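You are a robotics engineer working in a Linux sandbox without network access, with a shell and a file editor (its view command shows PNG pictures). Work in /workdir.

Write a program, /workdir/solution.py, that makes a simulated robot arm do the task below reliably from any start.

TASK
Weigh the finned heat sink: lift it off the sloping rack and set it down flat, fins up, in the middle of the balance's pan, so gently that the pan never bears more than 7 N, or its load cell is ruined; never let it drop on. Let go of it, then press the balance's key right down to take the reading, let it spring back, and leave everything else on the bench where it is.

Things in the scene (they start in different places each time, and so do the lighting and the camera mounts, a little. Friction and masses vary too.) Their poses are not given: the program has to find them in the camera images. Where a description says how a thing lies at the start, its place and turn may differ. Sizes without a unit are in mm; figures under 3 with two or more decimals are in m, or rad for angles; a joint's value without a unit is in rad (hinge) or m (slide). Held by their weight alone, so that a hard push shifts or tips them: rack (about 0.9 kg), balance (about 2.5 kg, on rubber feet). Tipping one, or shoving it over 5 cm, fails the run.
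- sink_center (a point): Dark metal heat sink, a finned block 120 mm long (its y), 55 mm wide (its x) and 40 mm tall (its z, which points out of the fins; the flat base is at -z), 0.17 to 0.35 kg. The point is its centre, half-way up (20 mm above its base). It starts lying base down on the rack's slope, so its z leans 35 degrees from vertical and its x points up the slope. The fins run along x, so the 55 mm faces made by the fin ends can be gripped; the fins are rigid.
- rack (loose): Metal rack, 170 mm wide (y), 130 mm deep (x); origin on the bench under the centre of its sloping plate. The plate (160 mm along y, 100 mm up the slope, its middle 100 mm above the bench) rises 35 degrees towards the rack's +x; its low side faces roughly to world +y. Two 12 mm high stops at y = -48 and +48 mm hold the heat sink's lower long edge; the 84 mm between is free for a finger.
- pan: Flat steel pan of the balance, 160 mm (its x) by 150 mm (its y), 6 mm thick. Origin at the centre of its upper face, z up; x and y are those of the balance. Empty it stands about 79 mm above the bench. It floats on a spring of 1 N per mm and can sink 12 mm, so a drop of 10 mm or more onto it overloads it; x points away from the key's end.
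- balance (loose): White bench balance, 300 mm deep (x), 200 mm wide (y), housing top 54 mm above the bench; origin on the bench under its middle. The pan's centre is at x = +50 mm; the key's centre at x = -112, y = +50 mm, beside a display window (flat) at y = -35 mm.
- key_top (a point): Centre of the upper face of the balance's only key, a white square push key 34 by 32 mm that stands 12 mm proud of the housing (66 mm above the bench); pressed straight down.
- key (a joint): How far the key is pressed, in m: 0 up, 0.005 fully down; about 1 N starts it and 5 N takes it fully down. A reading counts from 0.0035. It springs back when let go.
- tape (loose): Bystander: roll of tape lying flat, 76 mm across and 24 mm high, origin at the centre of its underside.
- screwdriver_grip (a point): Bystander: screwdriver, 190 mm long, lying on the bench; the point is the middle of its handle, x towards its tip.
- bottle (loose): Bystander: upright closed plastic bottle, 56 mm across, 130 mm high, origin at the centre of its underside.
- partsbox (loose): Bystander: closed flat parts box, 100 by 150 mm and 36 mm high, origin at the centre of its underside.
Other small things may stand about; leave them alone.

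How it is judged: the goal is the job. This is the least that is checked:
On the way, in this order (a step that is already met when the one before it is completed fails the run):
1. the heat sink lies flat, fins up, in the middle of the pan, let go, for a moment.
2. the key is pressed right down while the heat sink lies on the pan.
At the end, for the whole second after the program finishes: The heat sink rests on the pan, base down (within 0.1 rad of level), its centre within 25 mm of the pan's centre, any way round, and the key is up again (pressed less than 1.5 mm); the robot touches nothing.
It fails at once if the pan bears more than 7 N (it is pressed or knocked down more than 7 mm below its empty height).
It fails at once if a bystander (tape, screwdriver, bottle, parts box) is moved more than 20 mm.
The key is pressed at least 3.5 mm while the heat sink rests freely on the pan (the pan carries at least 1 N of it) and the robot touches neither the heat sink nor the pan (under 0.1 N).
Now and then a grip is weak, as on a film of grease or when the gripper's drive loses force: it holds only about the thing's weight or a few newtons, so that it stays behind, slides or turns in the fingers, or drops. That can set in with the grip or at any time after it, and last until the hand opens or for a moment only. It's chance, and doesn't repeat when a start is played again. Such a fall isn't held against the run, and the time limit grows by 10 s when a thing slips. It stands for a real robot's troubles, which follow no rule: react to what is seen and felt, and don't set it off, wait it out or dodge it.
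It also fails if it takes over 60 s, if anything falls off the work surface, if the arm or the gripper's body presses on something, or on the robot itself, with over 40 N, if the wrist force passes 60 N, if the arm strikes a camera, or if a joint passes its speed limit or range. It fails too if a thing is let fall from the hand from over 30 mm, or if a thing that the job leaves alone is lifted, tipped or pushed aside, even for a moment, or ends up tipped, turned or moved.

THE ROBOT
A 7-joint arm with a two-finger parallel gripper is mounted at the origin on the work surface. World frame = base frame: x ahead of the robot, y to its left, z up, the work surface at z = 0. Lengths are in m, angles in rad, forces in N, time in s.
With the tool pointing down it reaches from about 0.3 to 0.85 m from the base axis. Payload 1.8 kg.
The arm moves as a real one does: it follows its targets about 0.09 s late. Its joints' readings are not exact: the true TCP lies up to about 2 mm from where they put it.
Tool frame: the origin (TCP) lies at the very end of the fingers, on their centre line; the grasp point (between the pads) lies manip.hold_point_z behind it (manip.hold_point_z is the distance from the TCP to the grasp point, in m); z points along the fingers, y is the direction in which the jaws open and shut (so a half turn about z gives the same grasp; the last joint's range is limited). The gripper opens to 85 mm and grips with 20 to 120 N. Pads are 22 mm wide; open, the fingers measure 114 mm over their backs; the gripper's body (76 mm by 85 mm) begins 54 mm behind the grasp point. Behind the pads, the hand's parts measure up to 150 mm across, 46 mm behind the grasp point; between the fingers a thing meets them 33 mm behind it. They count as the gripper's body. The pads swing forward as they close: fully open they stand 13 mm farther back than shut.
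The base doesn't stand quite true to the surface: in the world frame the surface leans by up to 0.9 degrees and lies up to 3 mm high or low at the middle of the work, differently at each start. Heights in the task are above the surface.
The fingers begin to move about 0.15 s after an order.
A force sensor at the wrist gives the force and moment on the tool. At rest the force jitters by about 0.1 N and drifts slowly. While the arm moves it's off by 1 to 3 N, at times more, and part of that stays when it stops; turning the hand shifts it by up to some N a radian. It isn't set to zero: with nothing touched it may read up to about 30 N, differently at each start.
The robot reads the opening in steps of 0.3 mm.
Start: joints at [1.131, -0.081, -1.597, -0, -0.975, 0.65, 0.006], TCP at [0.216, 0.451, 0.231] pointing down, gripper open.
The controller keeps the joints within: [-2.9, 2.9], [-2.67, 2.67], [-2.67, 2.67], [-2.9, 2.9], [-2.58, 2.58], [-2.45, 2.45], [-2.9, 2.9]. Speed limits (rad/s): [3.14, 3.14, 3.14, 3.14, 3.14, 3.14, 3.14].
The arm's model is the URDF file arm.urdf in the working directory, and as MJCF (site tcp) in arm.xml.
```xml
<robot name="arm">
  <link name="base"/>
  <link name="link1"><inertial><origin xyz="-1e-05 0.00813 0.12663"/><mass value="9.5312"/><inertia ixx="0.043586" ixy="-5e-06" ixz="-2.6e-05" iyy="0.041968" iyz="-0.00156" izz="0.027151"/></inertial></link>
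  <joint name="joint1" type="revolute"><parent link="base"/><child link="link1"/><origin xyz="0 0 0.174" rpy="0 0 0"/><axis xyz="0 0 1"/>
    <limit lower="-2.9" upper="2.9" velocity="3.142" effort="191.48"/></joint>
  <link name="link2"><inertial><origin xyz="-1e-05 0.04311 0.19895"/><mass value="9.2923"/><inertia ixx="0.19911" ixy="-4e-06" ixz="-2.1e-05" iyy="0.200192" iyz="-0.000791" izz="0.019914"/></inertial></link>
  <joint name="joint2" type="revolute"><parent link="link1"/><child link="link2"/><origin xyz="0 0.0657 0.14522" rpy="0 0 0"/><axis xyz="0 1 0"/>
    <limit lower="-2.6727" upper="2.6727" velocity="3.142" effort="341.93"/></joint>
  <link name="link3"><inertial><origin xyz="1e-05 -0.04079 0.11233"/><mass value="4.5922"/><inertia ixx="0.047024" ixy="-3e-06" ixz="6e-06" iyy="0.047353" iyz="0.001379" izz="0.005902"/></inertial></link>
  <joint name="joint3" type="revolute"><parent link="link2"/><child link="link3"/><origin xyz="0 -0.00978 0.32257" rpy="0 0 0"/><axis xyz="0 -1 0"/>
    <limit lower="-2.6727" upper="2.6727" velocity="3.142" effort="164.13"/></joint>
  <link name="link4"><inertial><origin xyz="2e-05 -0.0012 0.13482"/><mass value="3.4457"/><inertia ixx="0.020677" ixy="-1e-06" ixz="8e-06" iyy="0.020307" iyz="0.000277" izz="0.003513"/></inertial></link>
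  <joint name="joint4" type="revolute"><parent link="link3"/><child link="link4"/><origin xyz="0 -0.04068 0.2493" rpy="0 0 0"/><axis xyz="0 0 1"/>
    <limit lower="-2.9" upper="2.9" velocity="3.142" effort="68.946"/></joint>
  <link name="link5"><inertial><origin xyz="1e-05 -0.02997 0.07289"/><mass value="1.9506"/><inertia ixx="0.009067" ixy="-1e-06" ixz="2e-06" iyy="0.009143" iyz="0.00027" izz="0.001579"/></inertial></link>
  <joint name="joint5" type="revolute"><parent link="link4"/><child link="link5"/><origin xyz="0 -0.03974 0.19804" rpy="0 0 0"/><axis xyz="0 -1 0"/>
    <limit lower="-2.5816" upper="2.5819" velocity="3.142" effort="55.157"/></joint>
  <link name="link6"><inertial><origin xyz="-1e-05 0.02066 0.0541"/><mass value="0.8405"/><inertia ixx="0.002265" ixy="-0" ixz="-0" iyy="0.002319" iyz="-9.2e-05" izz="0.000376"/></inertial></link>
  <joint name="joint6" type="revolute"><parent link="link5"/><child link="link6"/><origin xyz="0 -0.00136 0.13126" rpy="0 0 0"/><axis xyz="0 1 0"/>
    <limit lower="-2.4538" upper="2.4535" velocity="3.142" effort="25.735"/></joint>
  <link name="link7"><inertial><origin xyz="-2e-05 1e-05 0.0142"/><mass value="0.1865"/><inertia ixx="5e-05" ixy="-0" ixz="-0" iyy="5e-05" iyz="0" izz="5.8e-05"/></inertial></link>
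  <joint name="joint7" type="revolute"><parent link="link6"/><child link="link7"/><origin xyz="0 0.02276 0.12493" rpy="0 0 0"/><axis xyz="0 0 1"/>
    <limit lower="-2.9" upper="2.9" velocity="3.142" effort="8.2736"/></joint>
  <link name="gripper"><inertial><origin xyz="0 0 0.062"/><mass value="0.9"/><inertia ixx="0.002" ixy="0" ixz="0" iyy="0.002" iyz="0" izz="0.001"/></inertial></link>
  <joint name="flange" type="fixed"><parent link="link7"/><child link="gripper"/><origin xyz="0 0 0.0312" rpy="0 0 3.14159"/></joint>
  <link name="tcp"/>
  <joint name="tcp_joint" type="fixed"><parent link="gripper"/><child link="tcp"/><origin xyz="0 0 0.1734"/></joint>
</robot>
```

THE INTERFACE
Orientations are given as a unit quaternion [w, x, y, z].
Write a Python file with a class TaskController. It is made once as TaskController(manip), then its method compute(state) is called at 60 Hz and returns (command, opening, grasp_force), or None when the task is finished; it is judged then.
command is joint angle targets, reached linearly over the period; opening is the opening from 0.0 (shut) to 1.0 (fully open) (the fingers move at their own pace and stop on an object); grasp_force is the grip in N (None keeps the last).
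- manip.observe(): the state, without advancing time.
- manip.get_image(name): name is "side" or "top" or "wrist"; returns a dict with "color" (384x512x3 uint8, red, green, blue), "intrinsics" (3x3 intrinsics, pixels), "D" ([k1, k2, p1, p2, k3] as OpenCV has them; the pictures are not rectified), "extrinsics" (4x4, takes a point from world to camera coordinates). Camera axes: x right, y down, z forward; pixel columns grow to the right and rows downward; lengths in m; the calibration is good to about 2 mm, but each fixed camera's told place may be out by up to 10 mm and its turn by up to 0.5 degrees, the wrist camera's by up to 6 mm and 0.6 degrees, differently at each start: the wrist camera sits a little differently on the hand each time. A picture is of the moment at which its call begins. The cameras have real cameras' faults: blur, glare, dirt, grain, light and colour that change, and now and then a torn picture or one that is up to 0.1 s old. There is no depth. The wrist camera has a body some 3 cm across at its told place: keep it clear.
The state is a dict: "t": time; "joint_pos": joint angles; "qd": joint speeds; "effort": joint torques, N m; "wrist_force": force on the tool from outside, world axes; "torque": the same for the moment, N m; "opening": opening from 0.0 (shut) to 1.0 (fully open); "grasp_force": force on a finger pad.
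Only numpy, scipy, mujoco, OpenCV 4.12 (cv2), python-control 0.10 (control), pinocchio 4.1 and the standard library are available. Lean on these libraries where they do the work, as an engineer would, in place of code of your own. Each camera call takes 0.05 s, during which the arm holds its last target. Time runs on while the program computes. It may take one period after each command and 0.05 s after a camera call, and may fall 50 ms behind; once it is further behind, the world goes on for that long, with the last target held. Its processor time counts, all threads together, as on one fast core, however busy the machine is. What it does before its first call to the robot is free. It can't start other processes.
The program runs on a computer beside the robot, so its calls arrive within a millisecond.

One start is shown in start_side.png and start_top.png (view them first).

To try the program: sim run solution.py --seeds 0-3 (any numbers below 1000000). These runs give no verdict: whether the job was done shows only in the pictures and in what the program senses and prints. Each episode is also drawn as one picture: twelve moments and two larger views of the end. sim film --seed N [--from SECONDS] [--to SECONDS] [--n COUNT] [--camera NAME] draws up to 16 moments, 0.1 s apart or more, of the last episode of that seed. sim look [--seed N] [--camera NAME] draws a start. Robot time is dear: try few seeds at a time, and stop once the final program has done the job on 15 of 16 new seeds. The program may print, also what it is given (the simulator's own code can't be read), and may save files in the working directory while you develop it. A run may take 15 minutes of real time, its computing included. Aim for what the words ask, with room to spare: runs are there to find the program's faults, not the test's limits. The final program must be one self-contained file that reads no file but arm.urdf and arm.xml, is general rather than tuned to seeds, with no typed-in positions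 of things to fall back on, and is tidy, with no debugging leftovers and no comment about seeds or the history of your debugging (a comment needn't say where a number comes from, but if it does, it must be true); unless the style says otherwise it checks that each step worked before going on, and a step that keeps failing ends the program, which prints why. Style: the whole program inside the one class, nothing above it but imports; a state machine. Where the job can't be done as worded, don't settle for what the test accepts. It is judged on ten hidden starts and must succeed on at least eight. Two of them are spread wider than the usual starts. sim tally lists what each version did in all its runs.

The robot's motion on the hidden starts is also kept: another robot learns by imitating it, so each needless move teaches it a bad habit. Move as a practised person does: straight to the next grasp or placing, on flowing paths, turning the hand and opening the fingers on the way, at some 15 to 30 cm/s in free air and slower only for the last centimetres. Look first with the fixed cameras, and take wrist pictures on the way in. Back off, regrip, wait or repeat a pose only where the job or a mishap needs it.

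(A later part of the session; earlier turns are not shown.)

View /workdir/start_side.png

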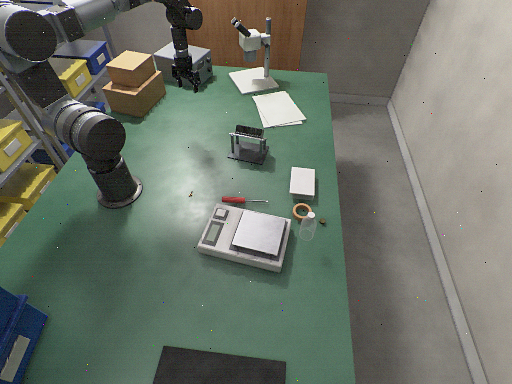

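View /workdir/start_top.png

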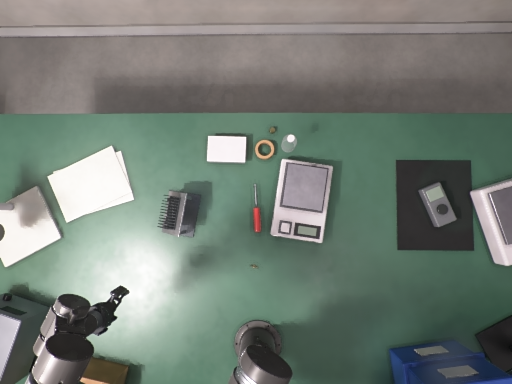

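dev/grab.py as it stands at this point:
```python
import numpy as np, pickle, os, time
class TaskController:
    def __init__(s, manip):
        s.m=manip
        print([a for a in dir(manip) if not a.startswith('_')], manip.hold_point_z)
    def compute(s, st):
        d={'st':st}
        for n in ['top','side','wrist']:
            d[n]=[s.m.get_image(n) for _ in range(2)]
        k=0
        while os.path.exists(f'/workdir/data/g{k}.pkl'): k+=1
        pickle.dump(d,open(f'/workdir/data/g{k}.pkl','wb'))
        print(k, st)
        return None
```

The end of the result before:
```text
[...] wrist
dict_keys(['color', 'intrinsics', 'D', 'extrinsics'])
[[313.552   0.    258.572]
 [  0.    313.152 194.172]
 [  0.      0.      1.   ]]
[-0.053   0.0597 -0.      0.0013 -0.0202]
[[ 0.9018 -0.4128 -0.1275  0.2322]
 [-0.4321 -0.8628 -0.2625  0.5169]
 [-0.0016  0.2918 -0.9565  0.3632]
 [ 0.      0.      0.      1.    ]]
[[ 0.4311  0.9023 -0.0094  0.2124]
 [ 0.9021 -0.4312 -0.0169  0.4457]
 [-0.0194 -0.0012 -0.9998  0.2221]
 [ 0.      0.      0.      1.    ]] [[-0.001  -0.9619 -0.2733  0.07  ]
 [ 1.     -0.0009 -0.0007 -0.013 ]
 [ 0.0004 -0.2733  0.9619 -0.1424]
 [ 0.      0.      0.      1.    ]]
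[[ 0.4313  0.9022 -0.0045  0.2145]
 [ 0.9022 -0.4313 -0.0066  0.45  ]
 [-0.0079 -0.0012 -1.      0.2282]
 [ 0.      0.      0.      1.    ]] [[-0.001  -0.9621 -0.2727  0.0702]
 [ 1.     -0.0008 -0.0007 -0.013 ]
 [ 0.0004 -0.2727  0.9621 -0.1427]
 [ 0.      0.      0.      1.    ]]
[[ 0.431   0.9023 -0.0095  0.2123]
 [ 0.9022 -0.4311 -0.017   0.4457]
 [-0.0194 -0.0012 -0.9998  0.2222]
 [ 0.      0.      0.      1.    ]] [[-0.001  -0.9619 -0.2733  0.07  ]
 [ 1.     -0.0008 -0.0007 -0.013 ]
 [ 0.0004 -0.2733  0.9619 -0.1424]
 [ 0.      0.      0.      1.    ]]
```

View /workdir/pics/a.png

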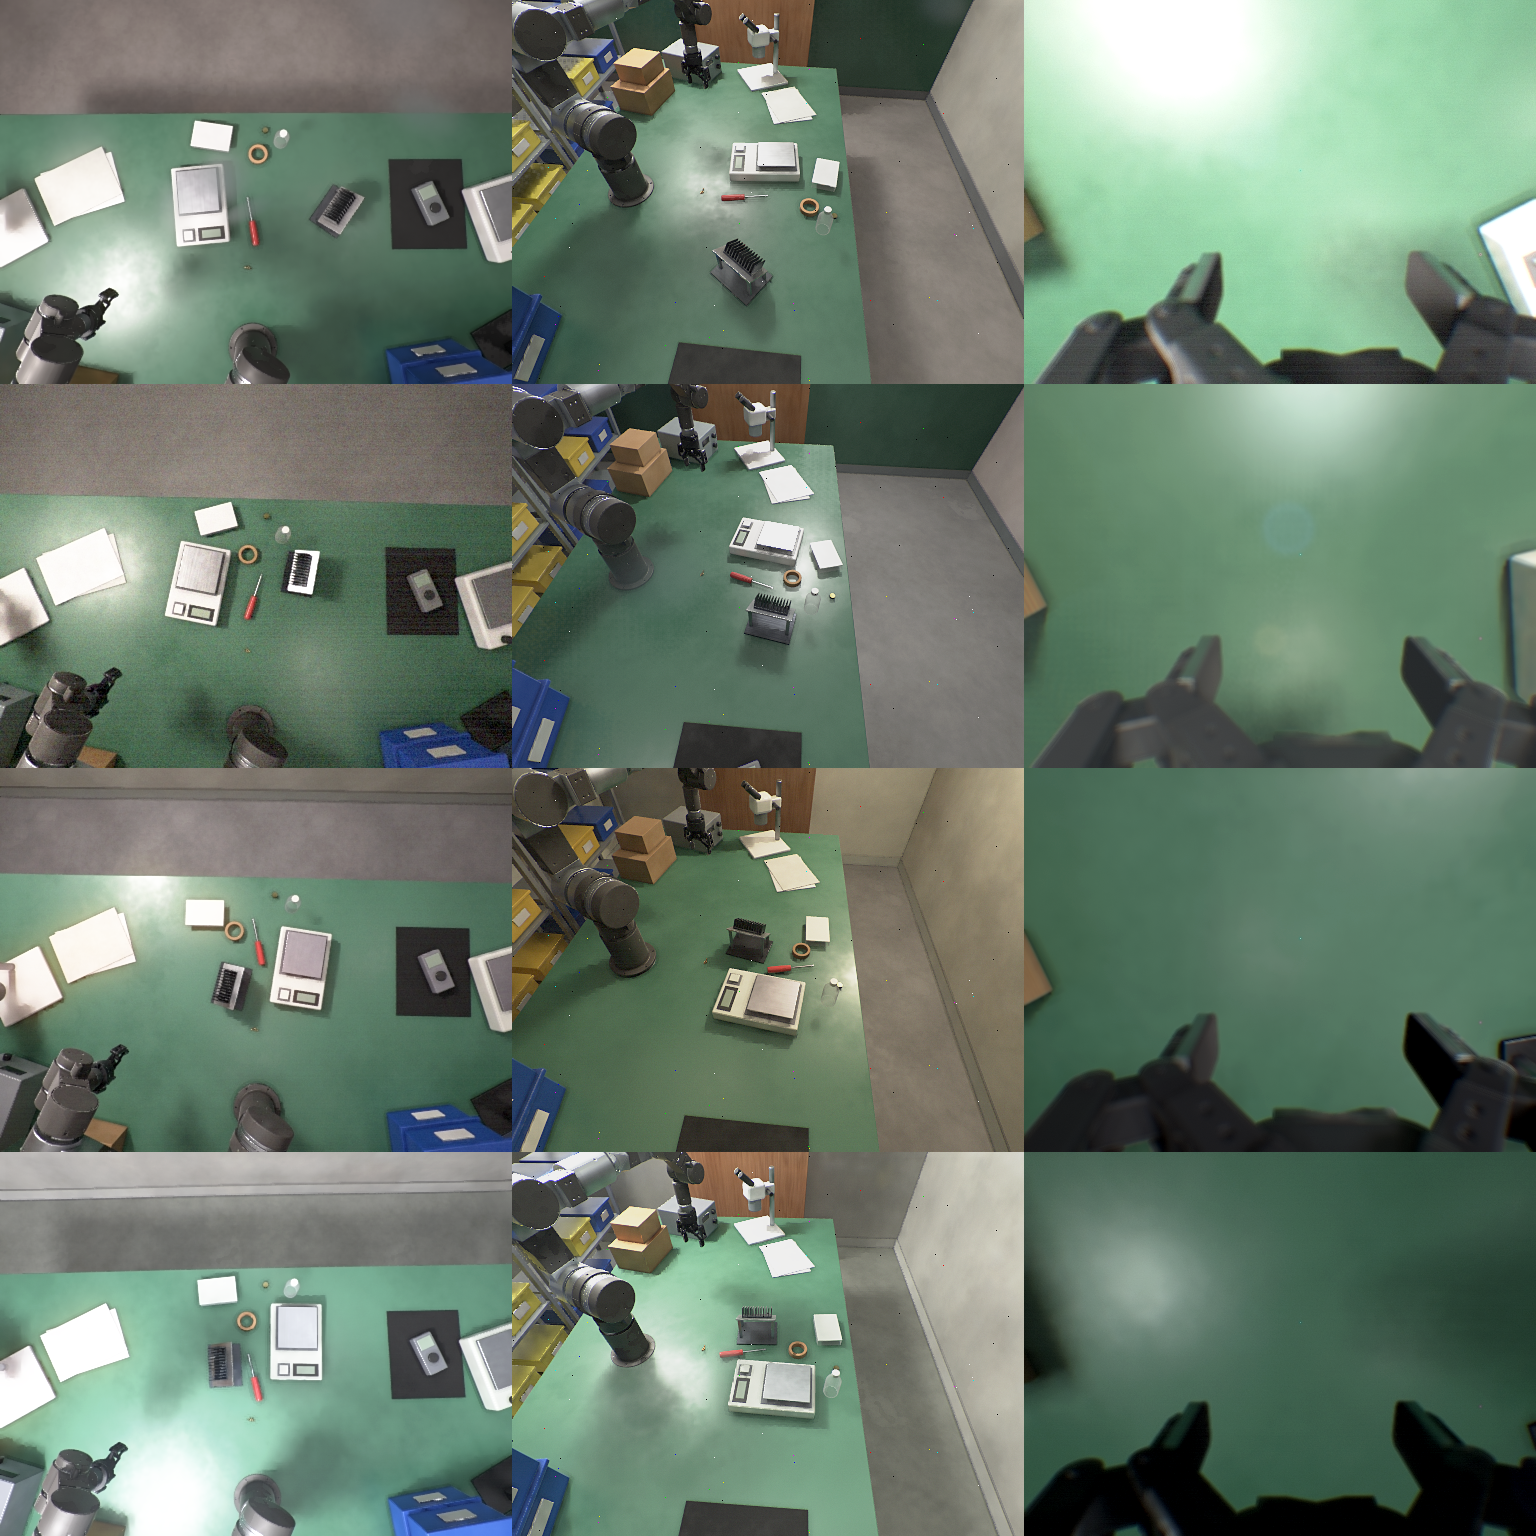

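```bash
cd /workdir; cat > dev/v2.py <<'E'
import pickle,cv2,numpy as np
rows=[]
for k in range(4):
    d=pickle.load(open(f'data/g{k}.pkl','rb'))
    a=d['top'][0]['color'][110:260,150:380]; b=d['side'][0]['color'][130:310,170:350]
    rows.append(np.hstack([cv2.resize(a,(920,600),interpolation=cv2.INTER_CUBIC),cv2.resize(b,(600,600),interpolation=cv2.INTER_CUBIC)]))
cv2.imwrite('pics/a.png',np.vstack(rows[:2])[...,::-1])
cv2.imwrite('pics/b.png',np.vstack(rows[2:])[...,::-1])
E
python dev/v2.py
```

View /workdir/pics/a.png

View /workdir/pics/b.png

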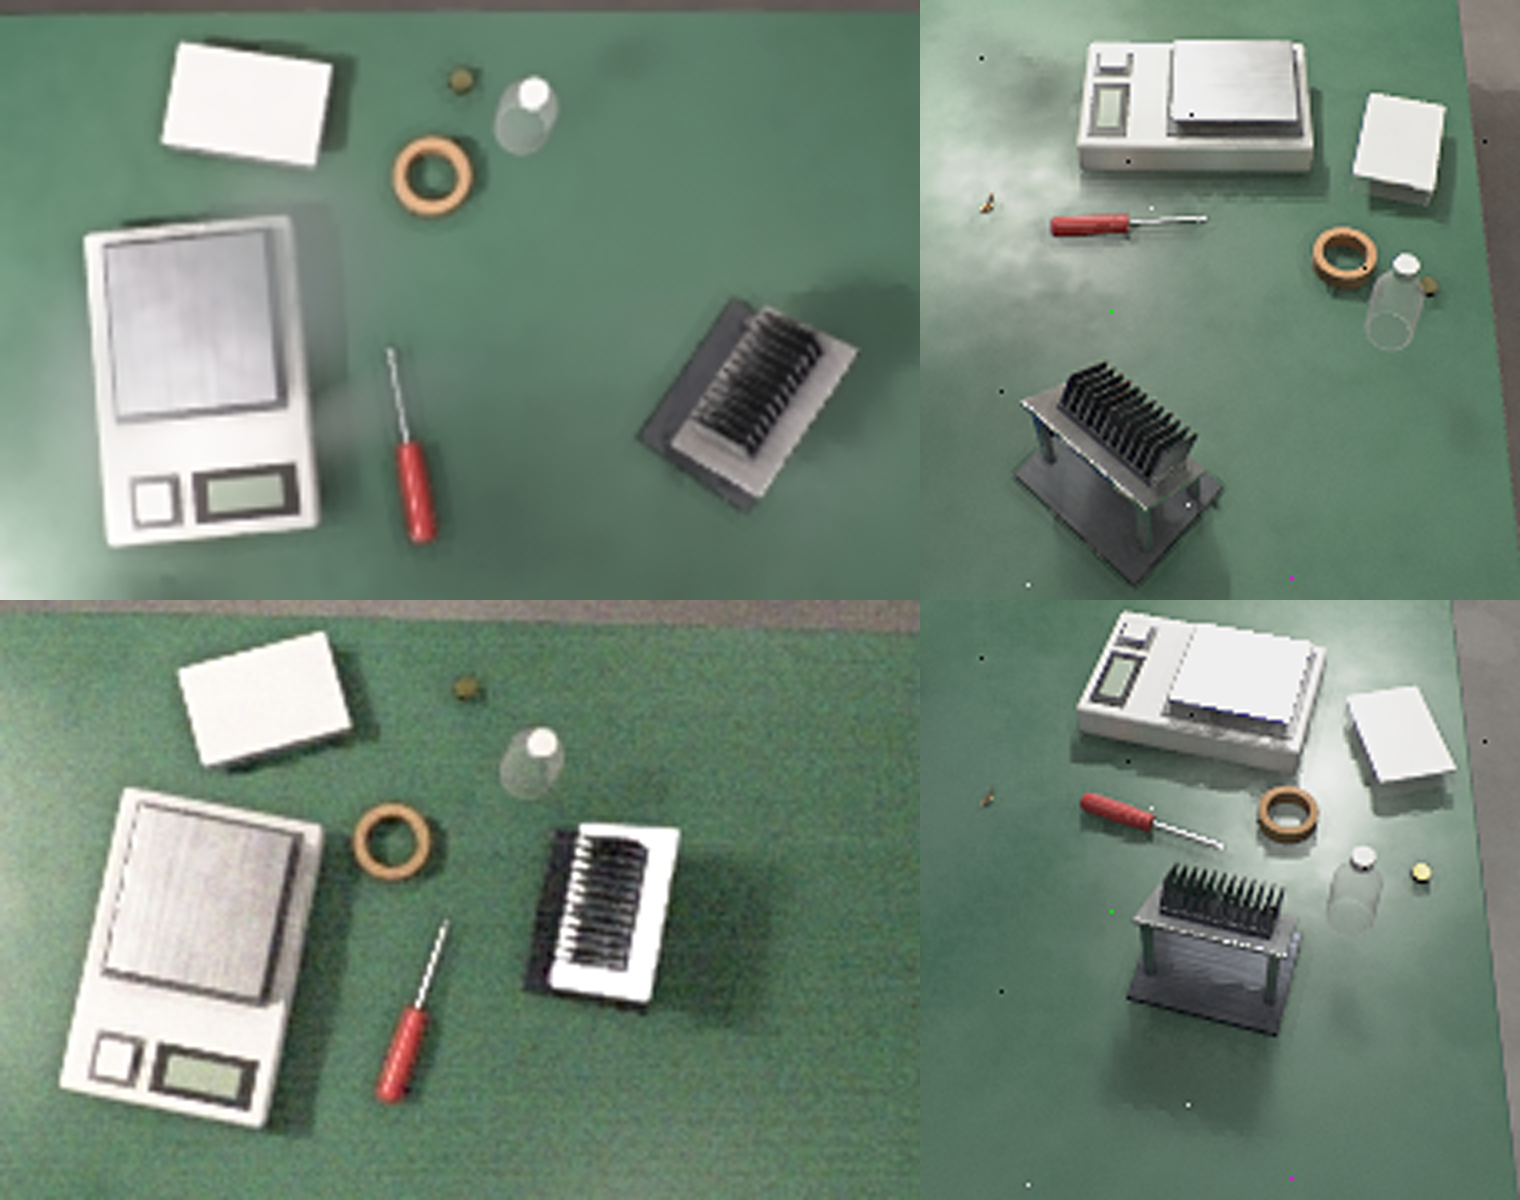

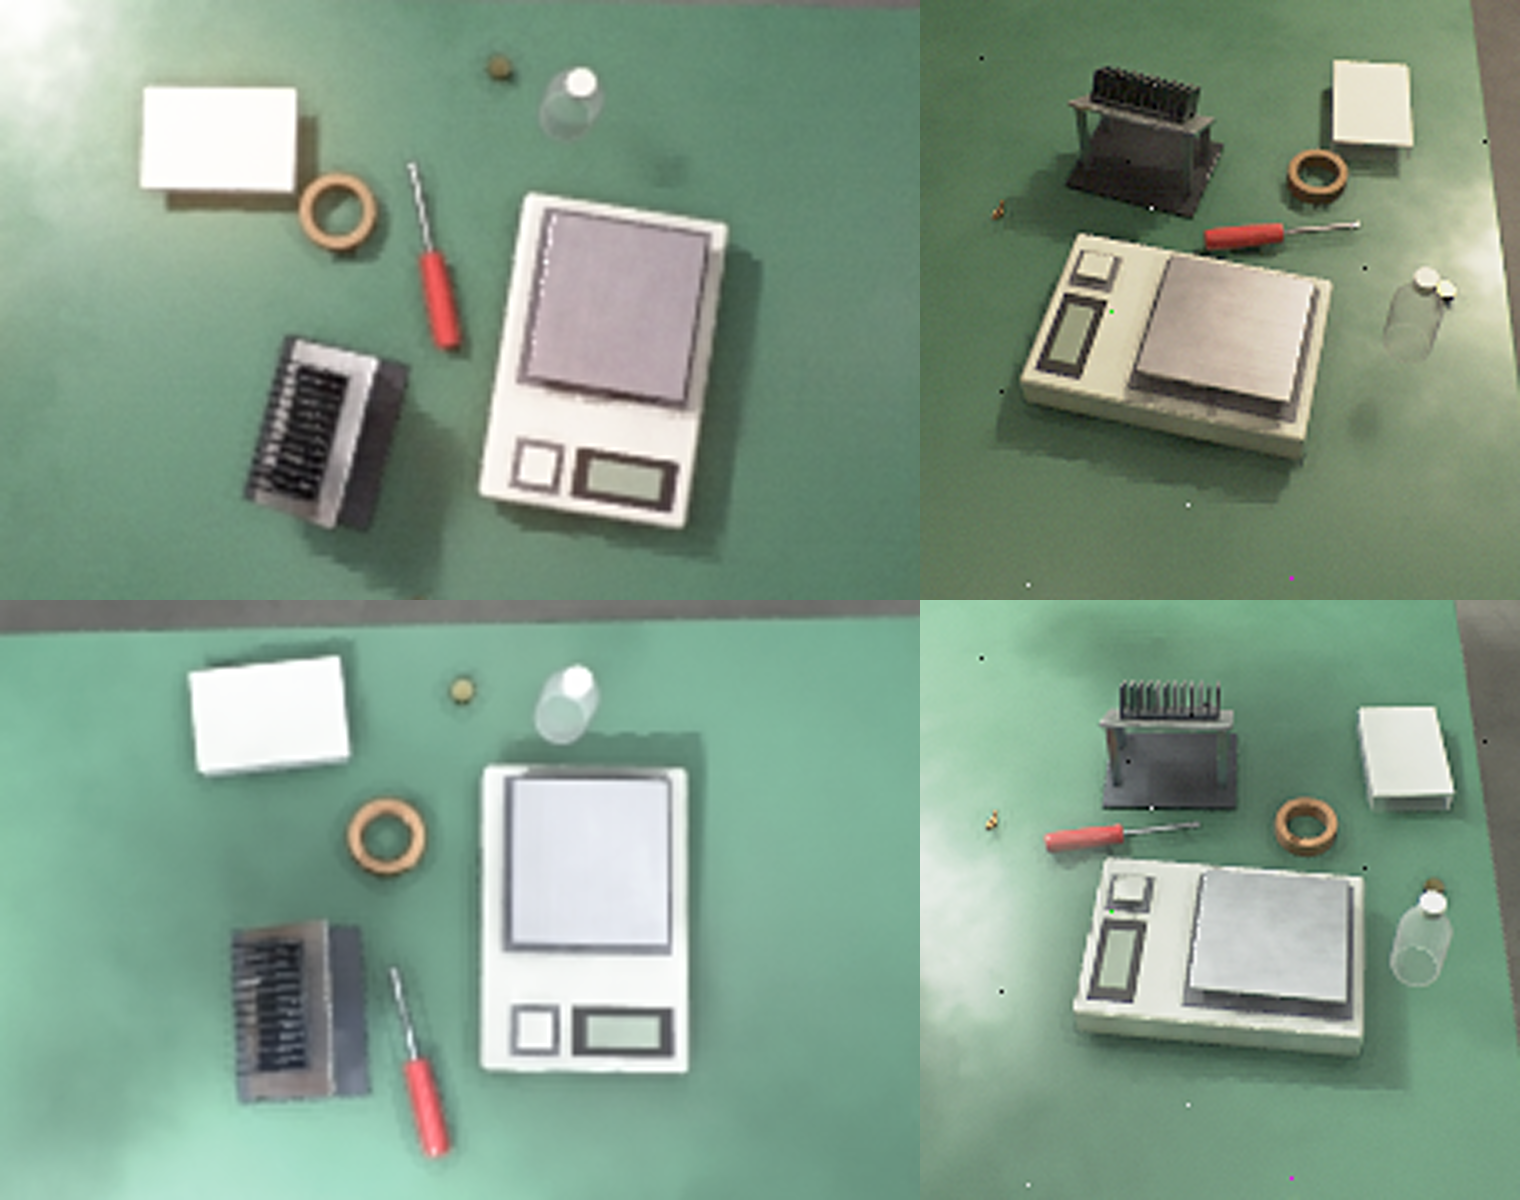

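```bash
cd /workdir; cat > dev/grab.py <<'E'
import numpy as np, pickle, os, time
class TaskController:
    def __init__(s, manip):
        s.m=manip
    def compute(s, st):
        d={'st':st}
        for n in ['top','side','wrist']:
            d[n]=[s.m.get_image(n) for _ in range(1)]
        k='%08d'%(abs(st['wrist_force'][0])*1e7)
        pickle.dump(d,open(f'/workdir/data/tmp{k}.pkl','wb'))
        print('FILE',f'tmp{k}.pkl')
        return None
E
cat > dev/ren.py <<'E'
import sys,re,os
seed=None
for l in sys.stdin:
    m=re.match(r'seed (\d+)',l)
    if m: seed=m.group(1)
    m=re.search(r'FILE (\S+)',l)
    if m: os.rename('data/'+m.group(1),f'data/{sys.argv[1]}{seed}.pkl')
    else: print(l,end='')
E
cd data; mv g1.pkl t2; mv g2.pkl t3; mv g3.pkl g1.pkl; mv t2 g2.pkl; mv t3 g3.pkl; cd ..
sim run dev/grab.py --seeds 4-19 | python dev/ren.py g | tail -3
cat > dev/v3.py <<'E'
import pickle,cv2,numpy as np
ims=[pickle.load(open(f'data/g{k}.pkl','rb'))['top'][0]['color'][80:330,90:430] for k in range(20)]
cv2.imwrite('pics/a.png',np.vstack([np.hstack(ims[i:i+4]) for i in range(0,20,4)])[...,::-1])
E
python dev/v3.py
```

View /workdir/pics/a.png

```text
  peaks (forces smoothed over 0.04 s; joint_speed as a share of its limit): {'wrist_N': 0.11, 'joint_speed': 0.0}
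  printed:
16 run
```

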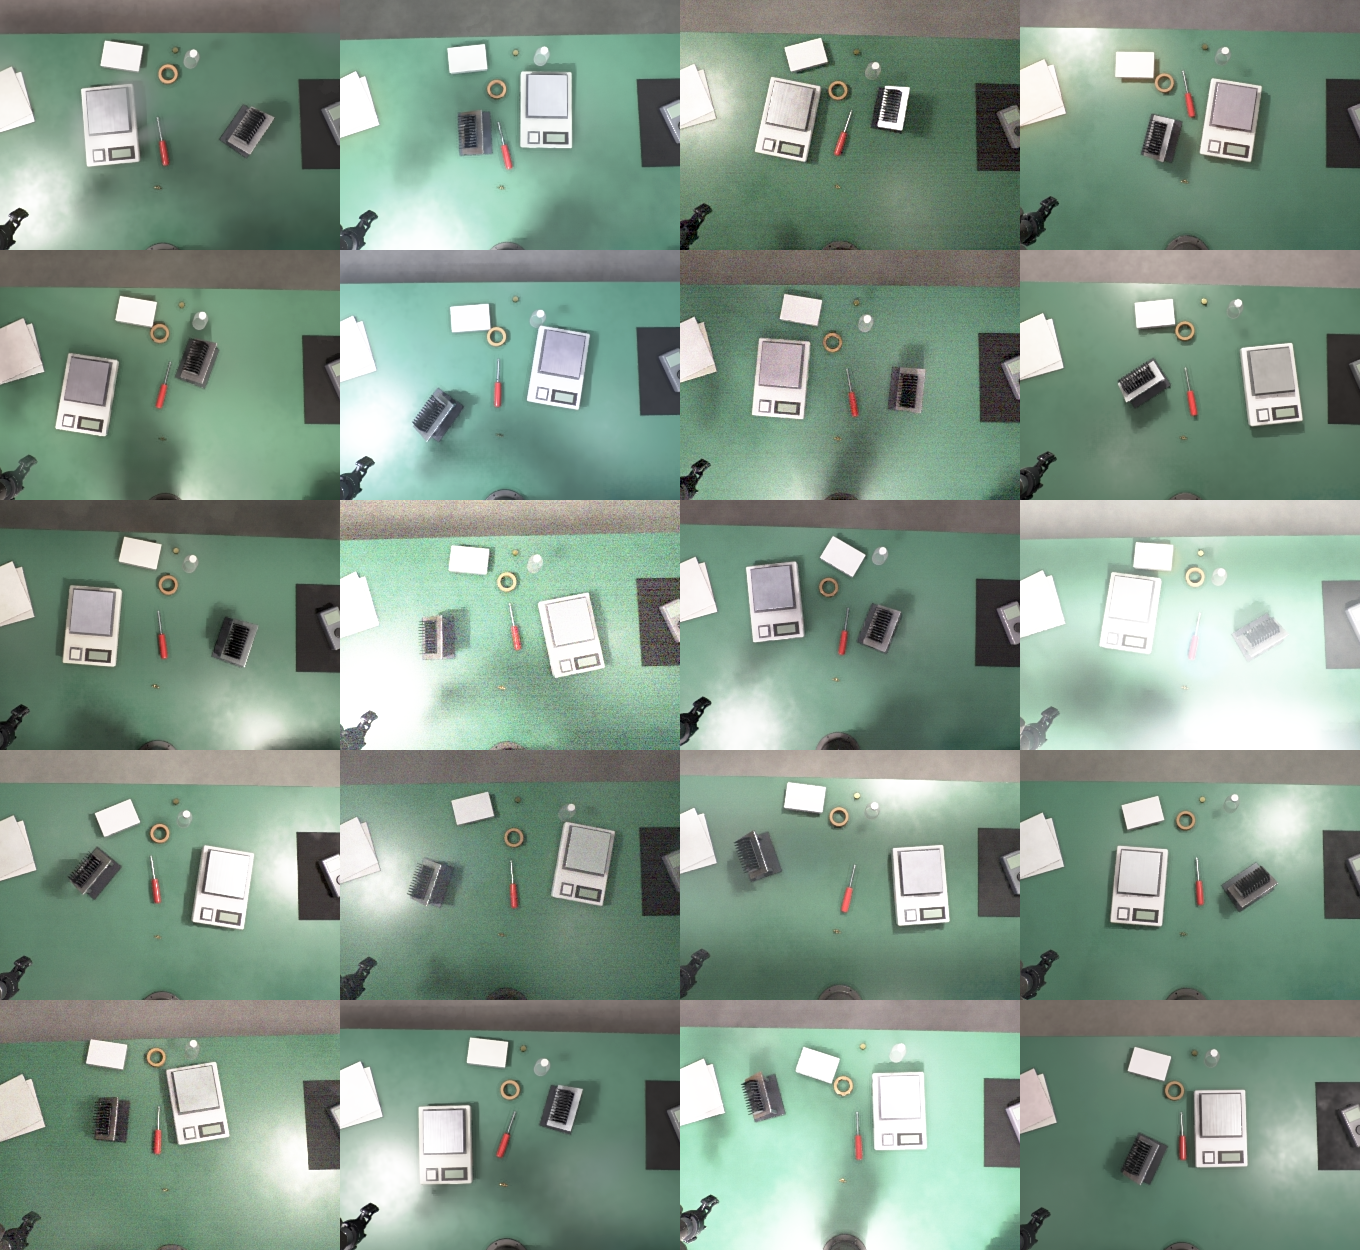

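```bash
cd /workdir; cat > dev/explore.py <<'E'
import numpy as np, pickle, mujoco, cv2
from scipy.spatial.transform import Rotation as Ro
class TaskController:
    def __init__(s, manip):
        s.m=manip; s.mo=mujoco.MjModel.from_xml_path('arm.xml'); s.d=mujoco.MjData(s.mo)
        s.g=s.run(); s.log=[]; s.pics=[]; s.op=1.0
    def fk(s,q):
        s.d.qpos[:]=q; mujoco.mj_kinematics(s.mo,s.d); mujoco.mj_comPos(s.mo,s.d)
        return s.d.site_xpos[0].copy(), s.d.site_xmat[0].reshape(3,3).copy()
    def ik(s,p,R):
        q=s.q.copy(); J=np.zeros((6,7))
        for _ in range(4):
            a,B=s.fk(q); mujoco.mj_jacSite(s.mo,s.d,J[:3],J[3:],0)
            e=np.r_[p-a,Ro.from_matrix(R@B.T).as_rotvec()]
            q+=J.T@np.linalg.solve(J@J.T+1e-5*np.eye(6),e)
        s.q=q
    def move(s,p,R,T,lin=False,pic=()):
        a,B=s.fk(s.q); w=Ro.from_matrix(R@B.T).as_rotvec(); n=int(T*60)
        for i in range(1,n+1):
            u=i/n
            if not lin: u=u**3*(10-15*u+6*u*u)
            if i in pic: s.pic()
            s.ik(a+(p-a)*u,Ro.from_rotvec(w*u).as_matrix()@B); yield
    def wait(s,T):
        for i in range(int(T*60)): yield
    def pic(s,n='wrist'):
        st=s.m.observe(); s.pics.append((n,st,s.m.get_image(n)))
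    def back(s,im,uv,z):
        T=np.linalg.inv(im['extrinsics']); r=cv2.undistortPoints(np.array([[uv]],float),im['intrinsics'],np.array(im['D']))[0,0]
        r=T[:3,:3]@np.r_[r,1]; return T[:3,3]+r*(z-T[2,3])/r[2]
    def run(s):
        s.q=s.st['joint_pos'].copy(); s.pic('top'); s.pic('side'); s.pic(); im=s.pics[0][2]
        c=s.back(im,(220,212),.115); pan=s.back(im,(297,176),.079)
        D=np.diag([1.,-1,-1]); Rx=Ro.from_euler('x',-35,degrees=True).as_matrix(); R=Rx@D; n=Rx[:,2]
        yield from s.move(c+.15*n,R,2.0); yield from s.wait(.4); s.pic()
        yield from s.move(c+.09*n,R,.8,pic=(24,)); yield from s.wait(.4); s.pic()
        yield from s.move(c+.045*n,R,.8); yield from s.wait(.4); s.pic()
        yield from s.move(c+[0,0,.12],D,1.2); yield from s.wait(.4); s.pic()
        yield from s.move(pan+[-.03,0,.17],D,1.8,pic=(50,)); yield from s.wait(.4); s.pic()
        yield from s.move(pan+[-.1,0,.08],D,1.); yield from s.wait(.4); s.pic()
        yield from s.move(pan+[-.1,0,.06],D,2.,lin=True); yield from s.wait(.5)
        s.op=0
        yield from s.move(pan+[-.1,0,.03],D,1.,lin=True); yield from s.wait(.5); s.pic()
        pickle.dump((s.log,s.pics),open('/workdir/data/ex.pkl','wb'))
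    def compute(s, st):
        s.st=st
        try: next(s.g)
        except StopIteration: return None
        s.log.append((st,s.q.copy()))
        return s.q,s.op,40
E
sim run dev/explore.py --seeds 1; ls pics
cat > dev/v4.py <<'E'
import pickle,cv2,numpy as np
log,pics=pickle.load(open('data/ex.pkl','rb'))
ims=[p[2]['color'] for p in pics[3:]]
print(len(ims))
cv2.imwrite('pics/a.png',np.vstack([np.hstack(ims[i:i+3]) for i in range(0,9,3)])[...,::-1])
E
python dev/v4.py; python -c "import matplotlib"
```

View /workdir/pics/a.png

```text
seed 1: ran (15.9 s)
  peaks (forces smoothed over 0.04 s; joint_speed as a share of its limit): {'wrist_N': 4.01, 'joint_speed': 0.24}
seed 1 drawn, picture: /workdir/pics/film_21_1.png
1 run
a.png
b.png
film_21_1.png
9
```

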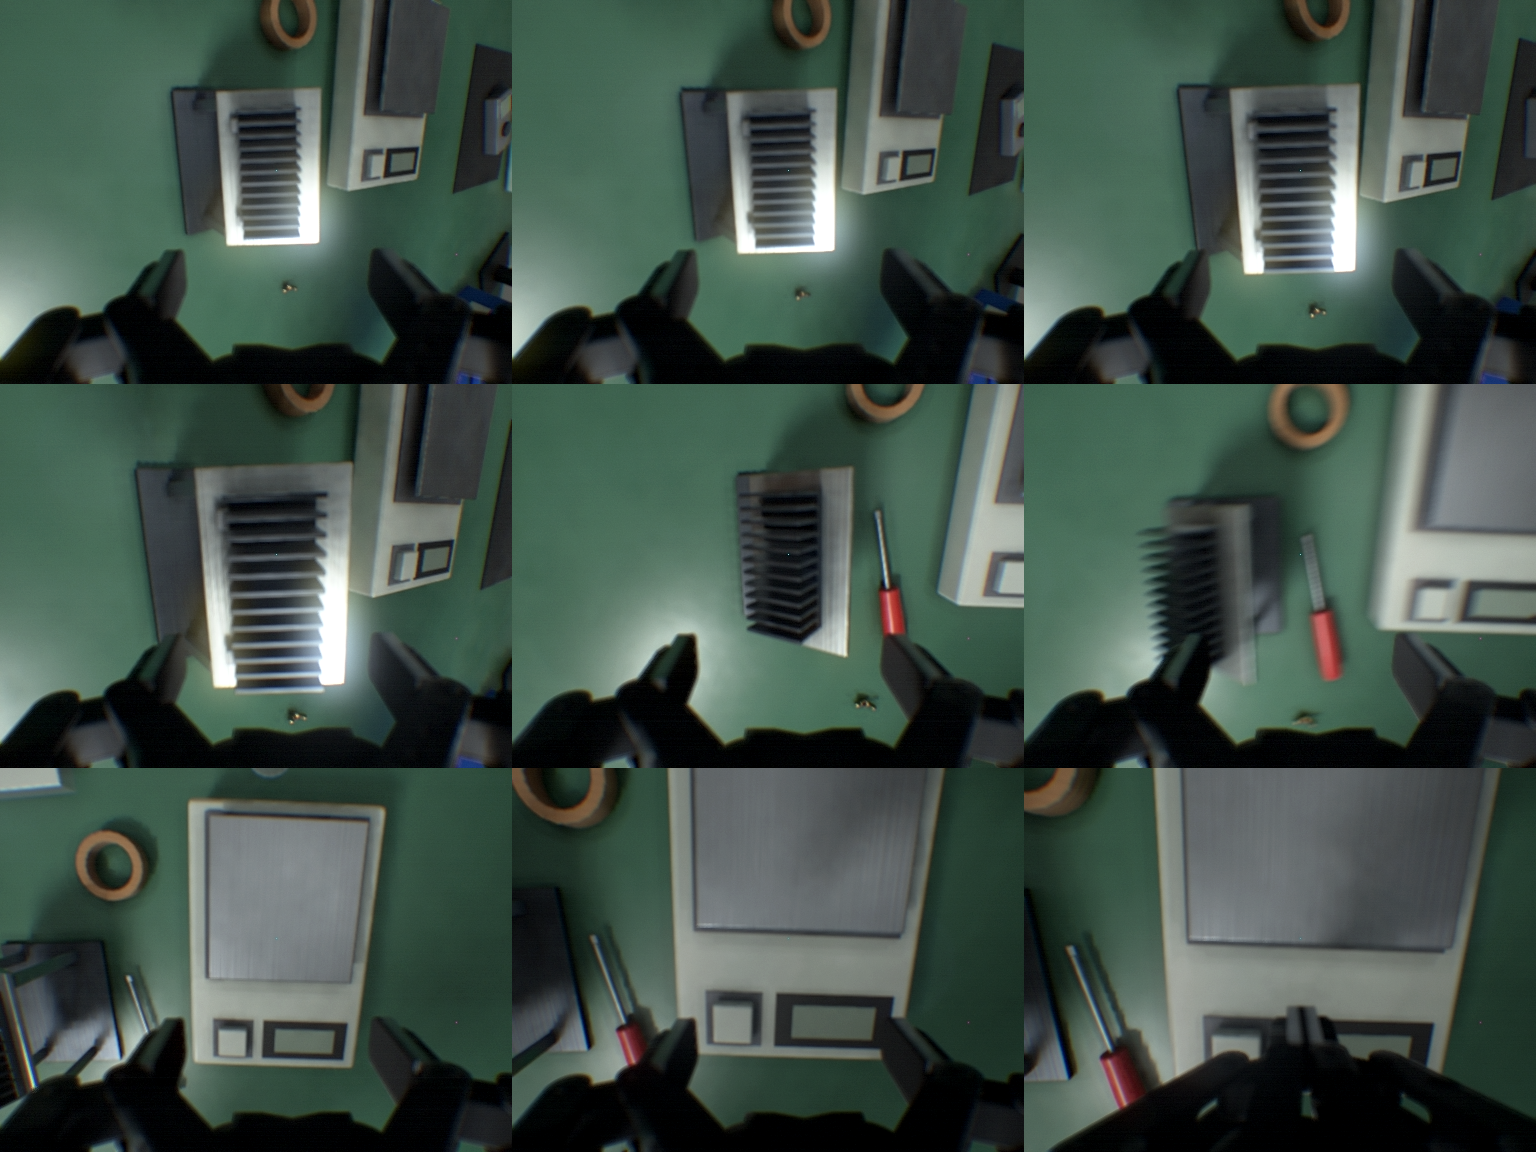

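```bash
cd /workdir; cat > dev/v5.py <<'E'
import pickle,cv2,numpy as np,mujoco
import matplotlib; matplotlib.use('Agg'); import matplotlib.pyplot as plt
log,pics=pickle.load(open('data/ex.pkl','rb'))
m=mujoco.MjModel.from_xml_path('arm.xml');d=mujoco.MjData(m)
def fk(q):
    d.qpos[:]=q;mujoco.mj_kinematics(m,d);return d.site_xpos[0].copy()
t=np.array([l[0]['t'] for l in log]);P=np.array([fk(l[0]['joint_pos']) for l in log]);C=np.array([fk(l[1]) for l in log])
f,a=plt.subplots(6,1,figsize=(16,15),sharex=True)
a[0].plot(t[1:],np.diff(P,axis=0)/np.diff(t)[:,None]);a[0].set_title('vel')
Cd=np.array([np.interp(t-.09-1/60*0,t,C[:,i]) for i in range(3)]).T
a[1].plot(t,(P-Cd)*1e3);a[1].set_title('err vs delayed');a[1].set_ylim(-8,8)
F=np.array([l[0]['wrist_force'] for l in log]);a[2].plot(t,F-F[0])
F=np.array([l[0]['torque'] for l in log]);a[3].plot(t,F-F[0])
a[4].plot(t,[l[0]['opening'] for l in log])
a[5].plot(t,[l[0]['joint_pos']-l[1] for l in log]);a[5].set_ylim(-.01,.01)
for x in a:x.grid()
plt.tight_layout();plt.savefig('pics/a.png',dpi=90)
ims=[pics[i][2]['color'] for i in (6,7,9,11)]
cv2.imwrite('pics/b.png',cv2.resize((255*(np.vstack([np.hstack(ims[:2]),np.hstack(ims[2:])])/255.)**.6).astype('u1'),None,fx=1.8,fy=1.8,interpolation=cv2.INTER_CUBIC)[...,::-1])
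E
python dev/v5.py
```

View /workdir/pics/a.png

View /workdir/pics/b.png

View /workdir/pics/film_21_1.png

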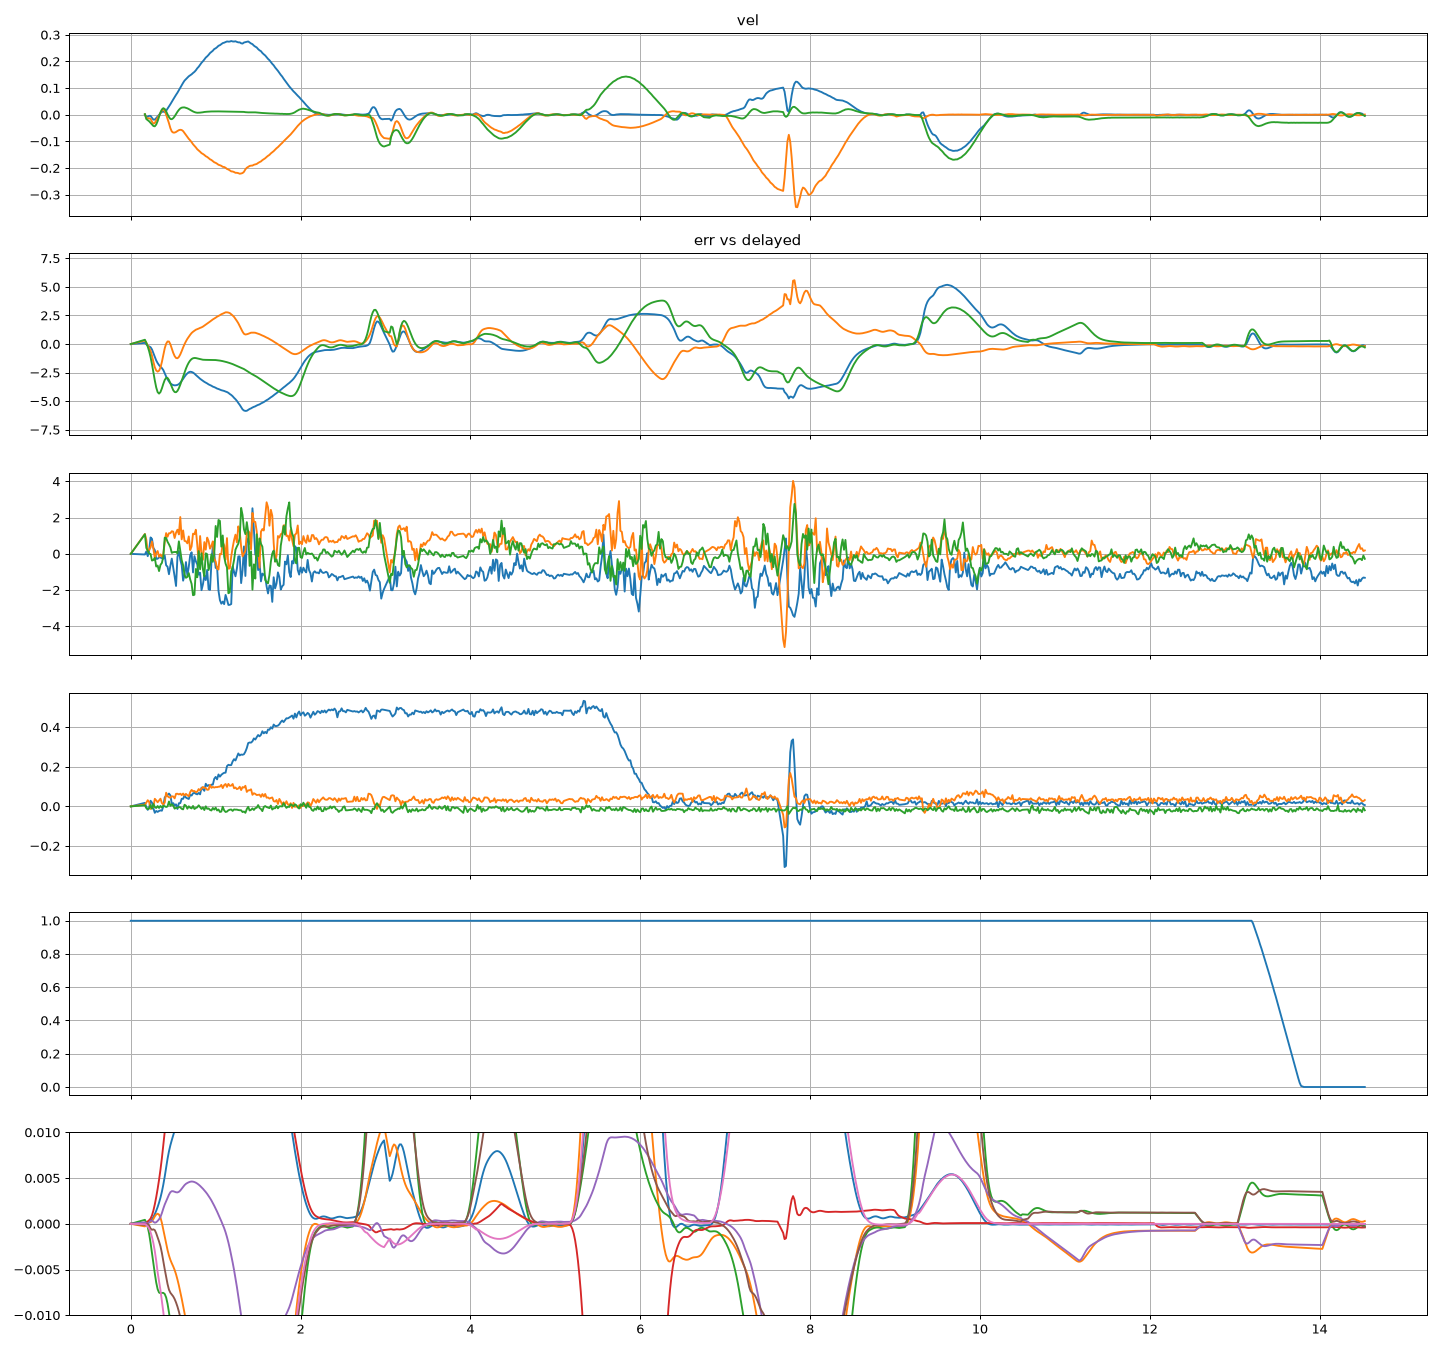

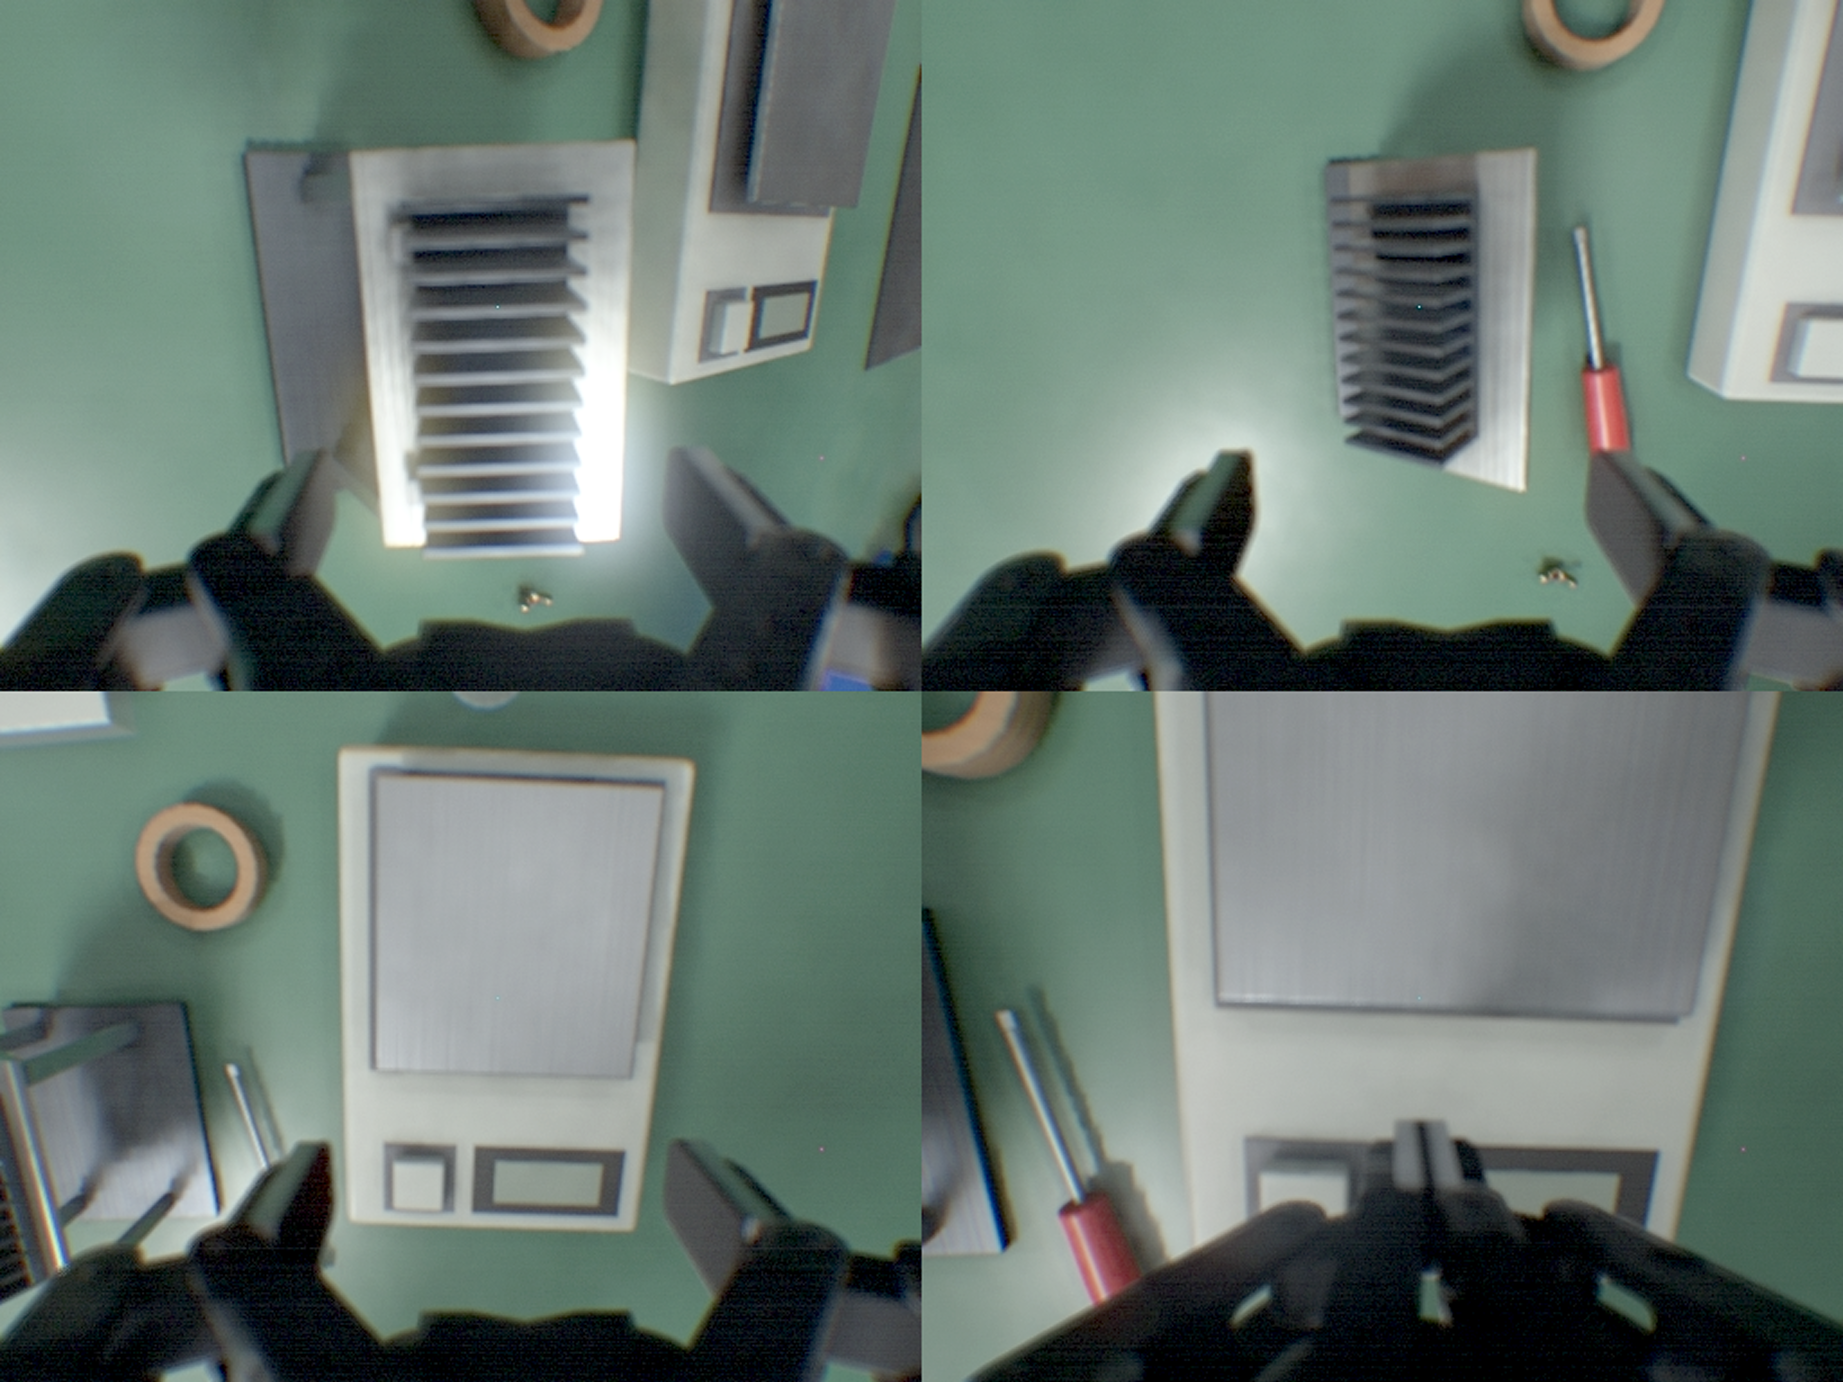

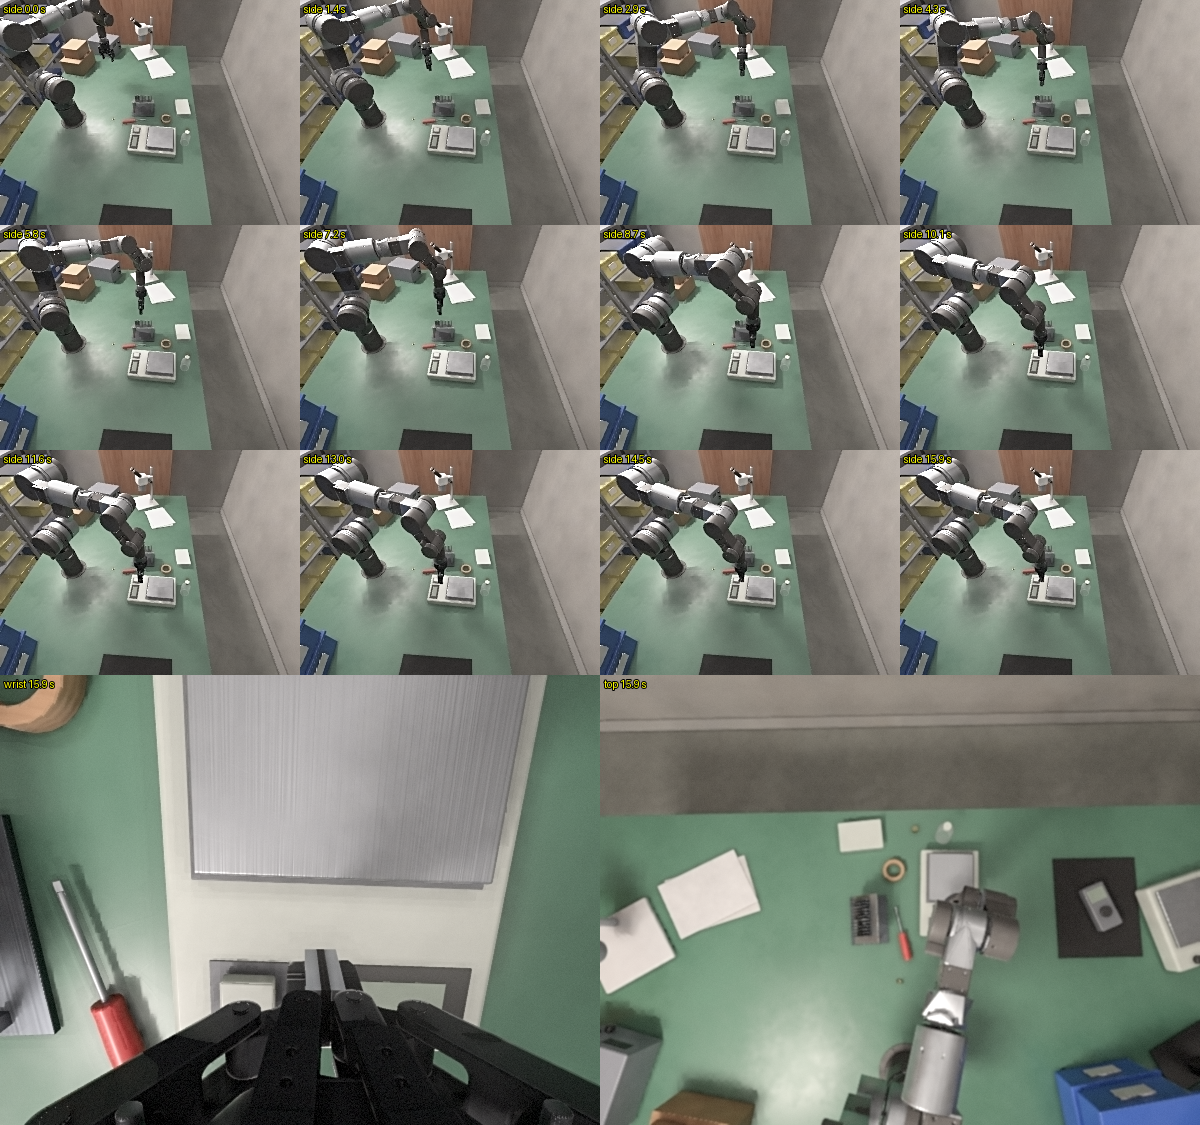

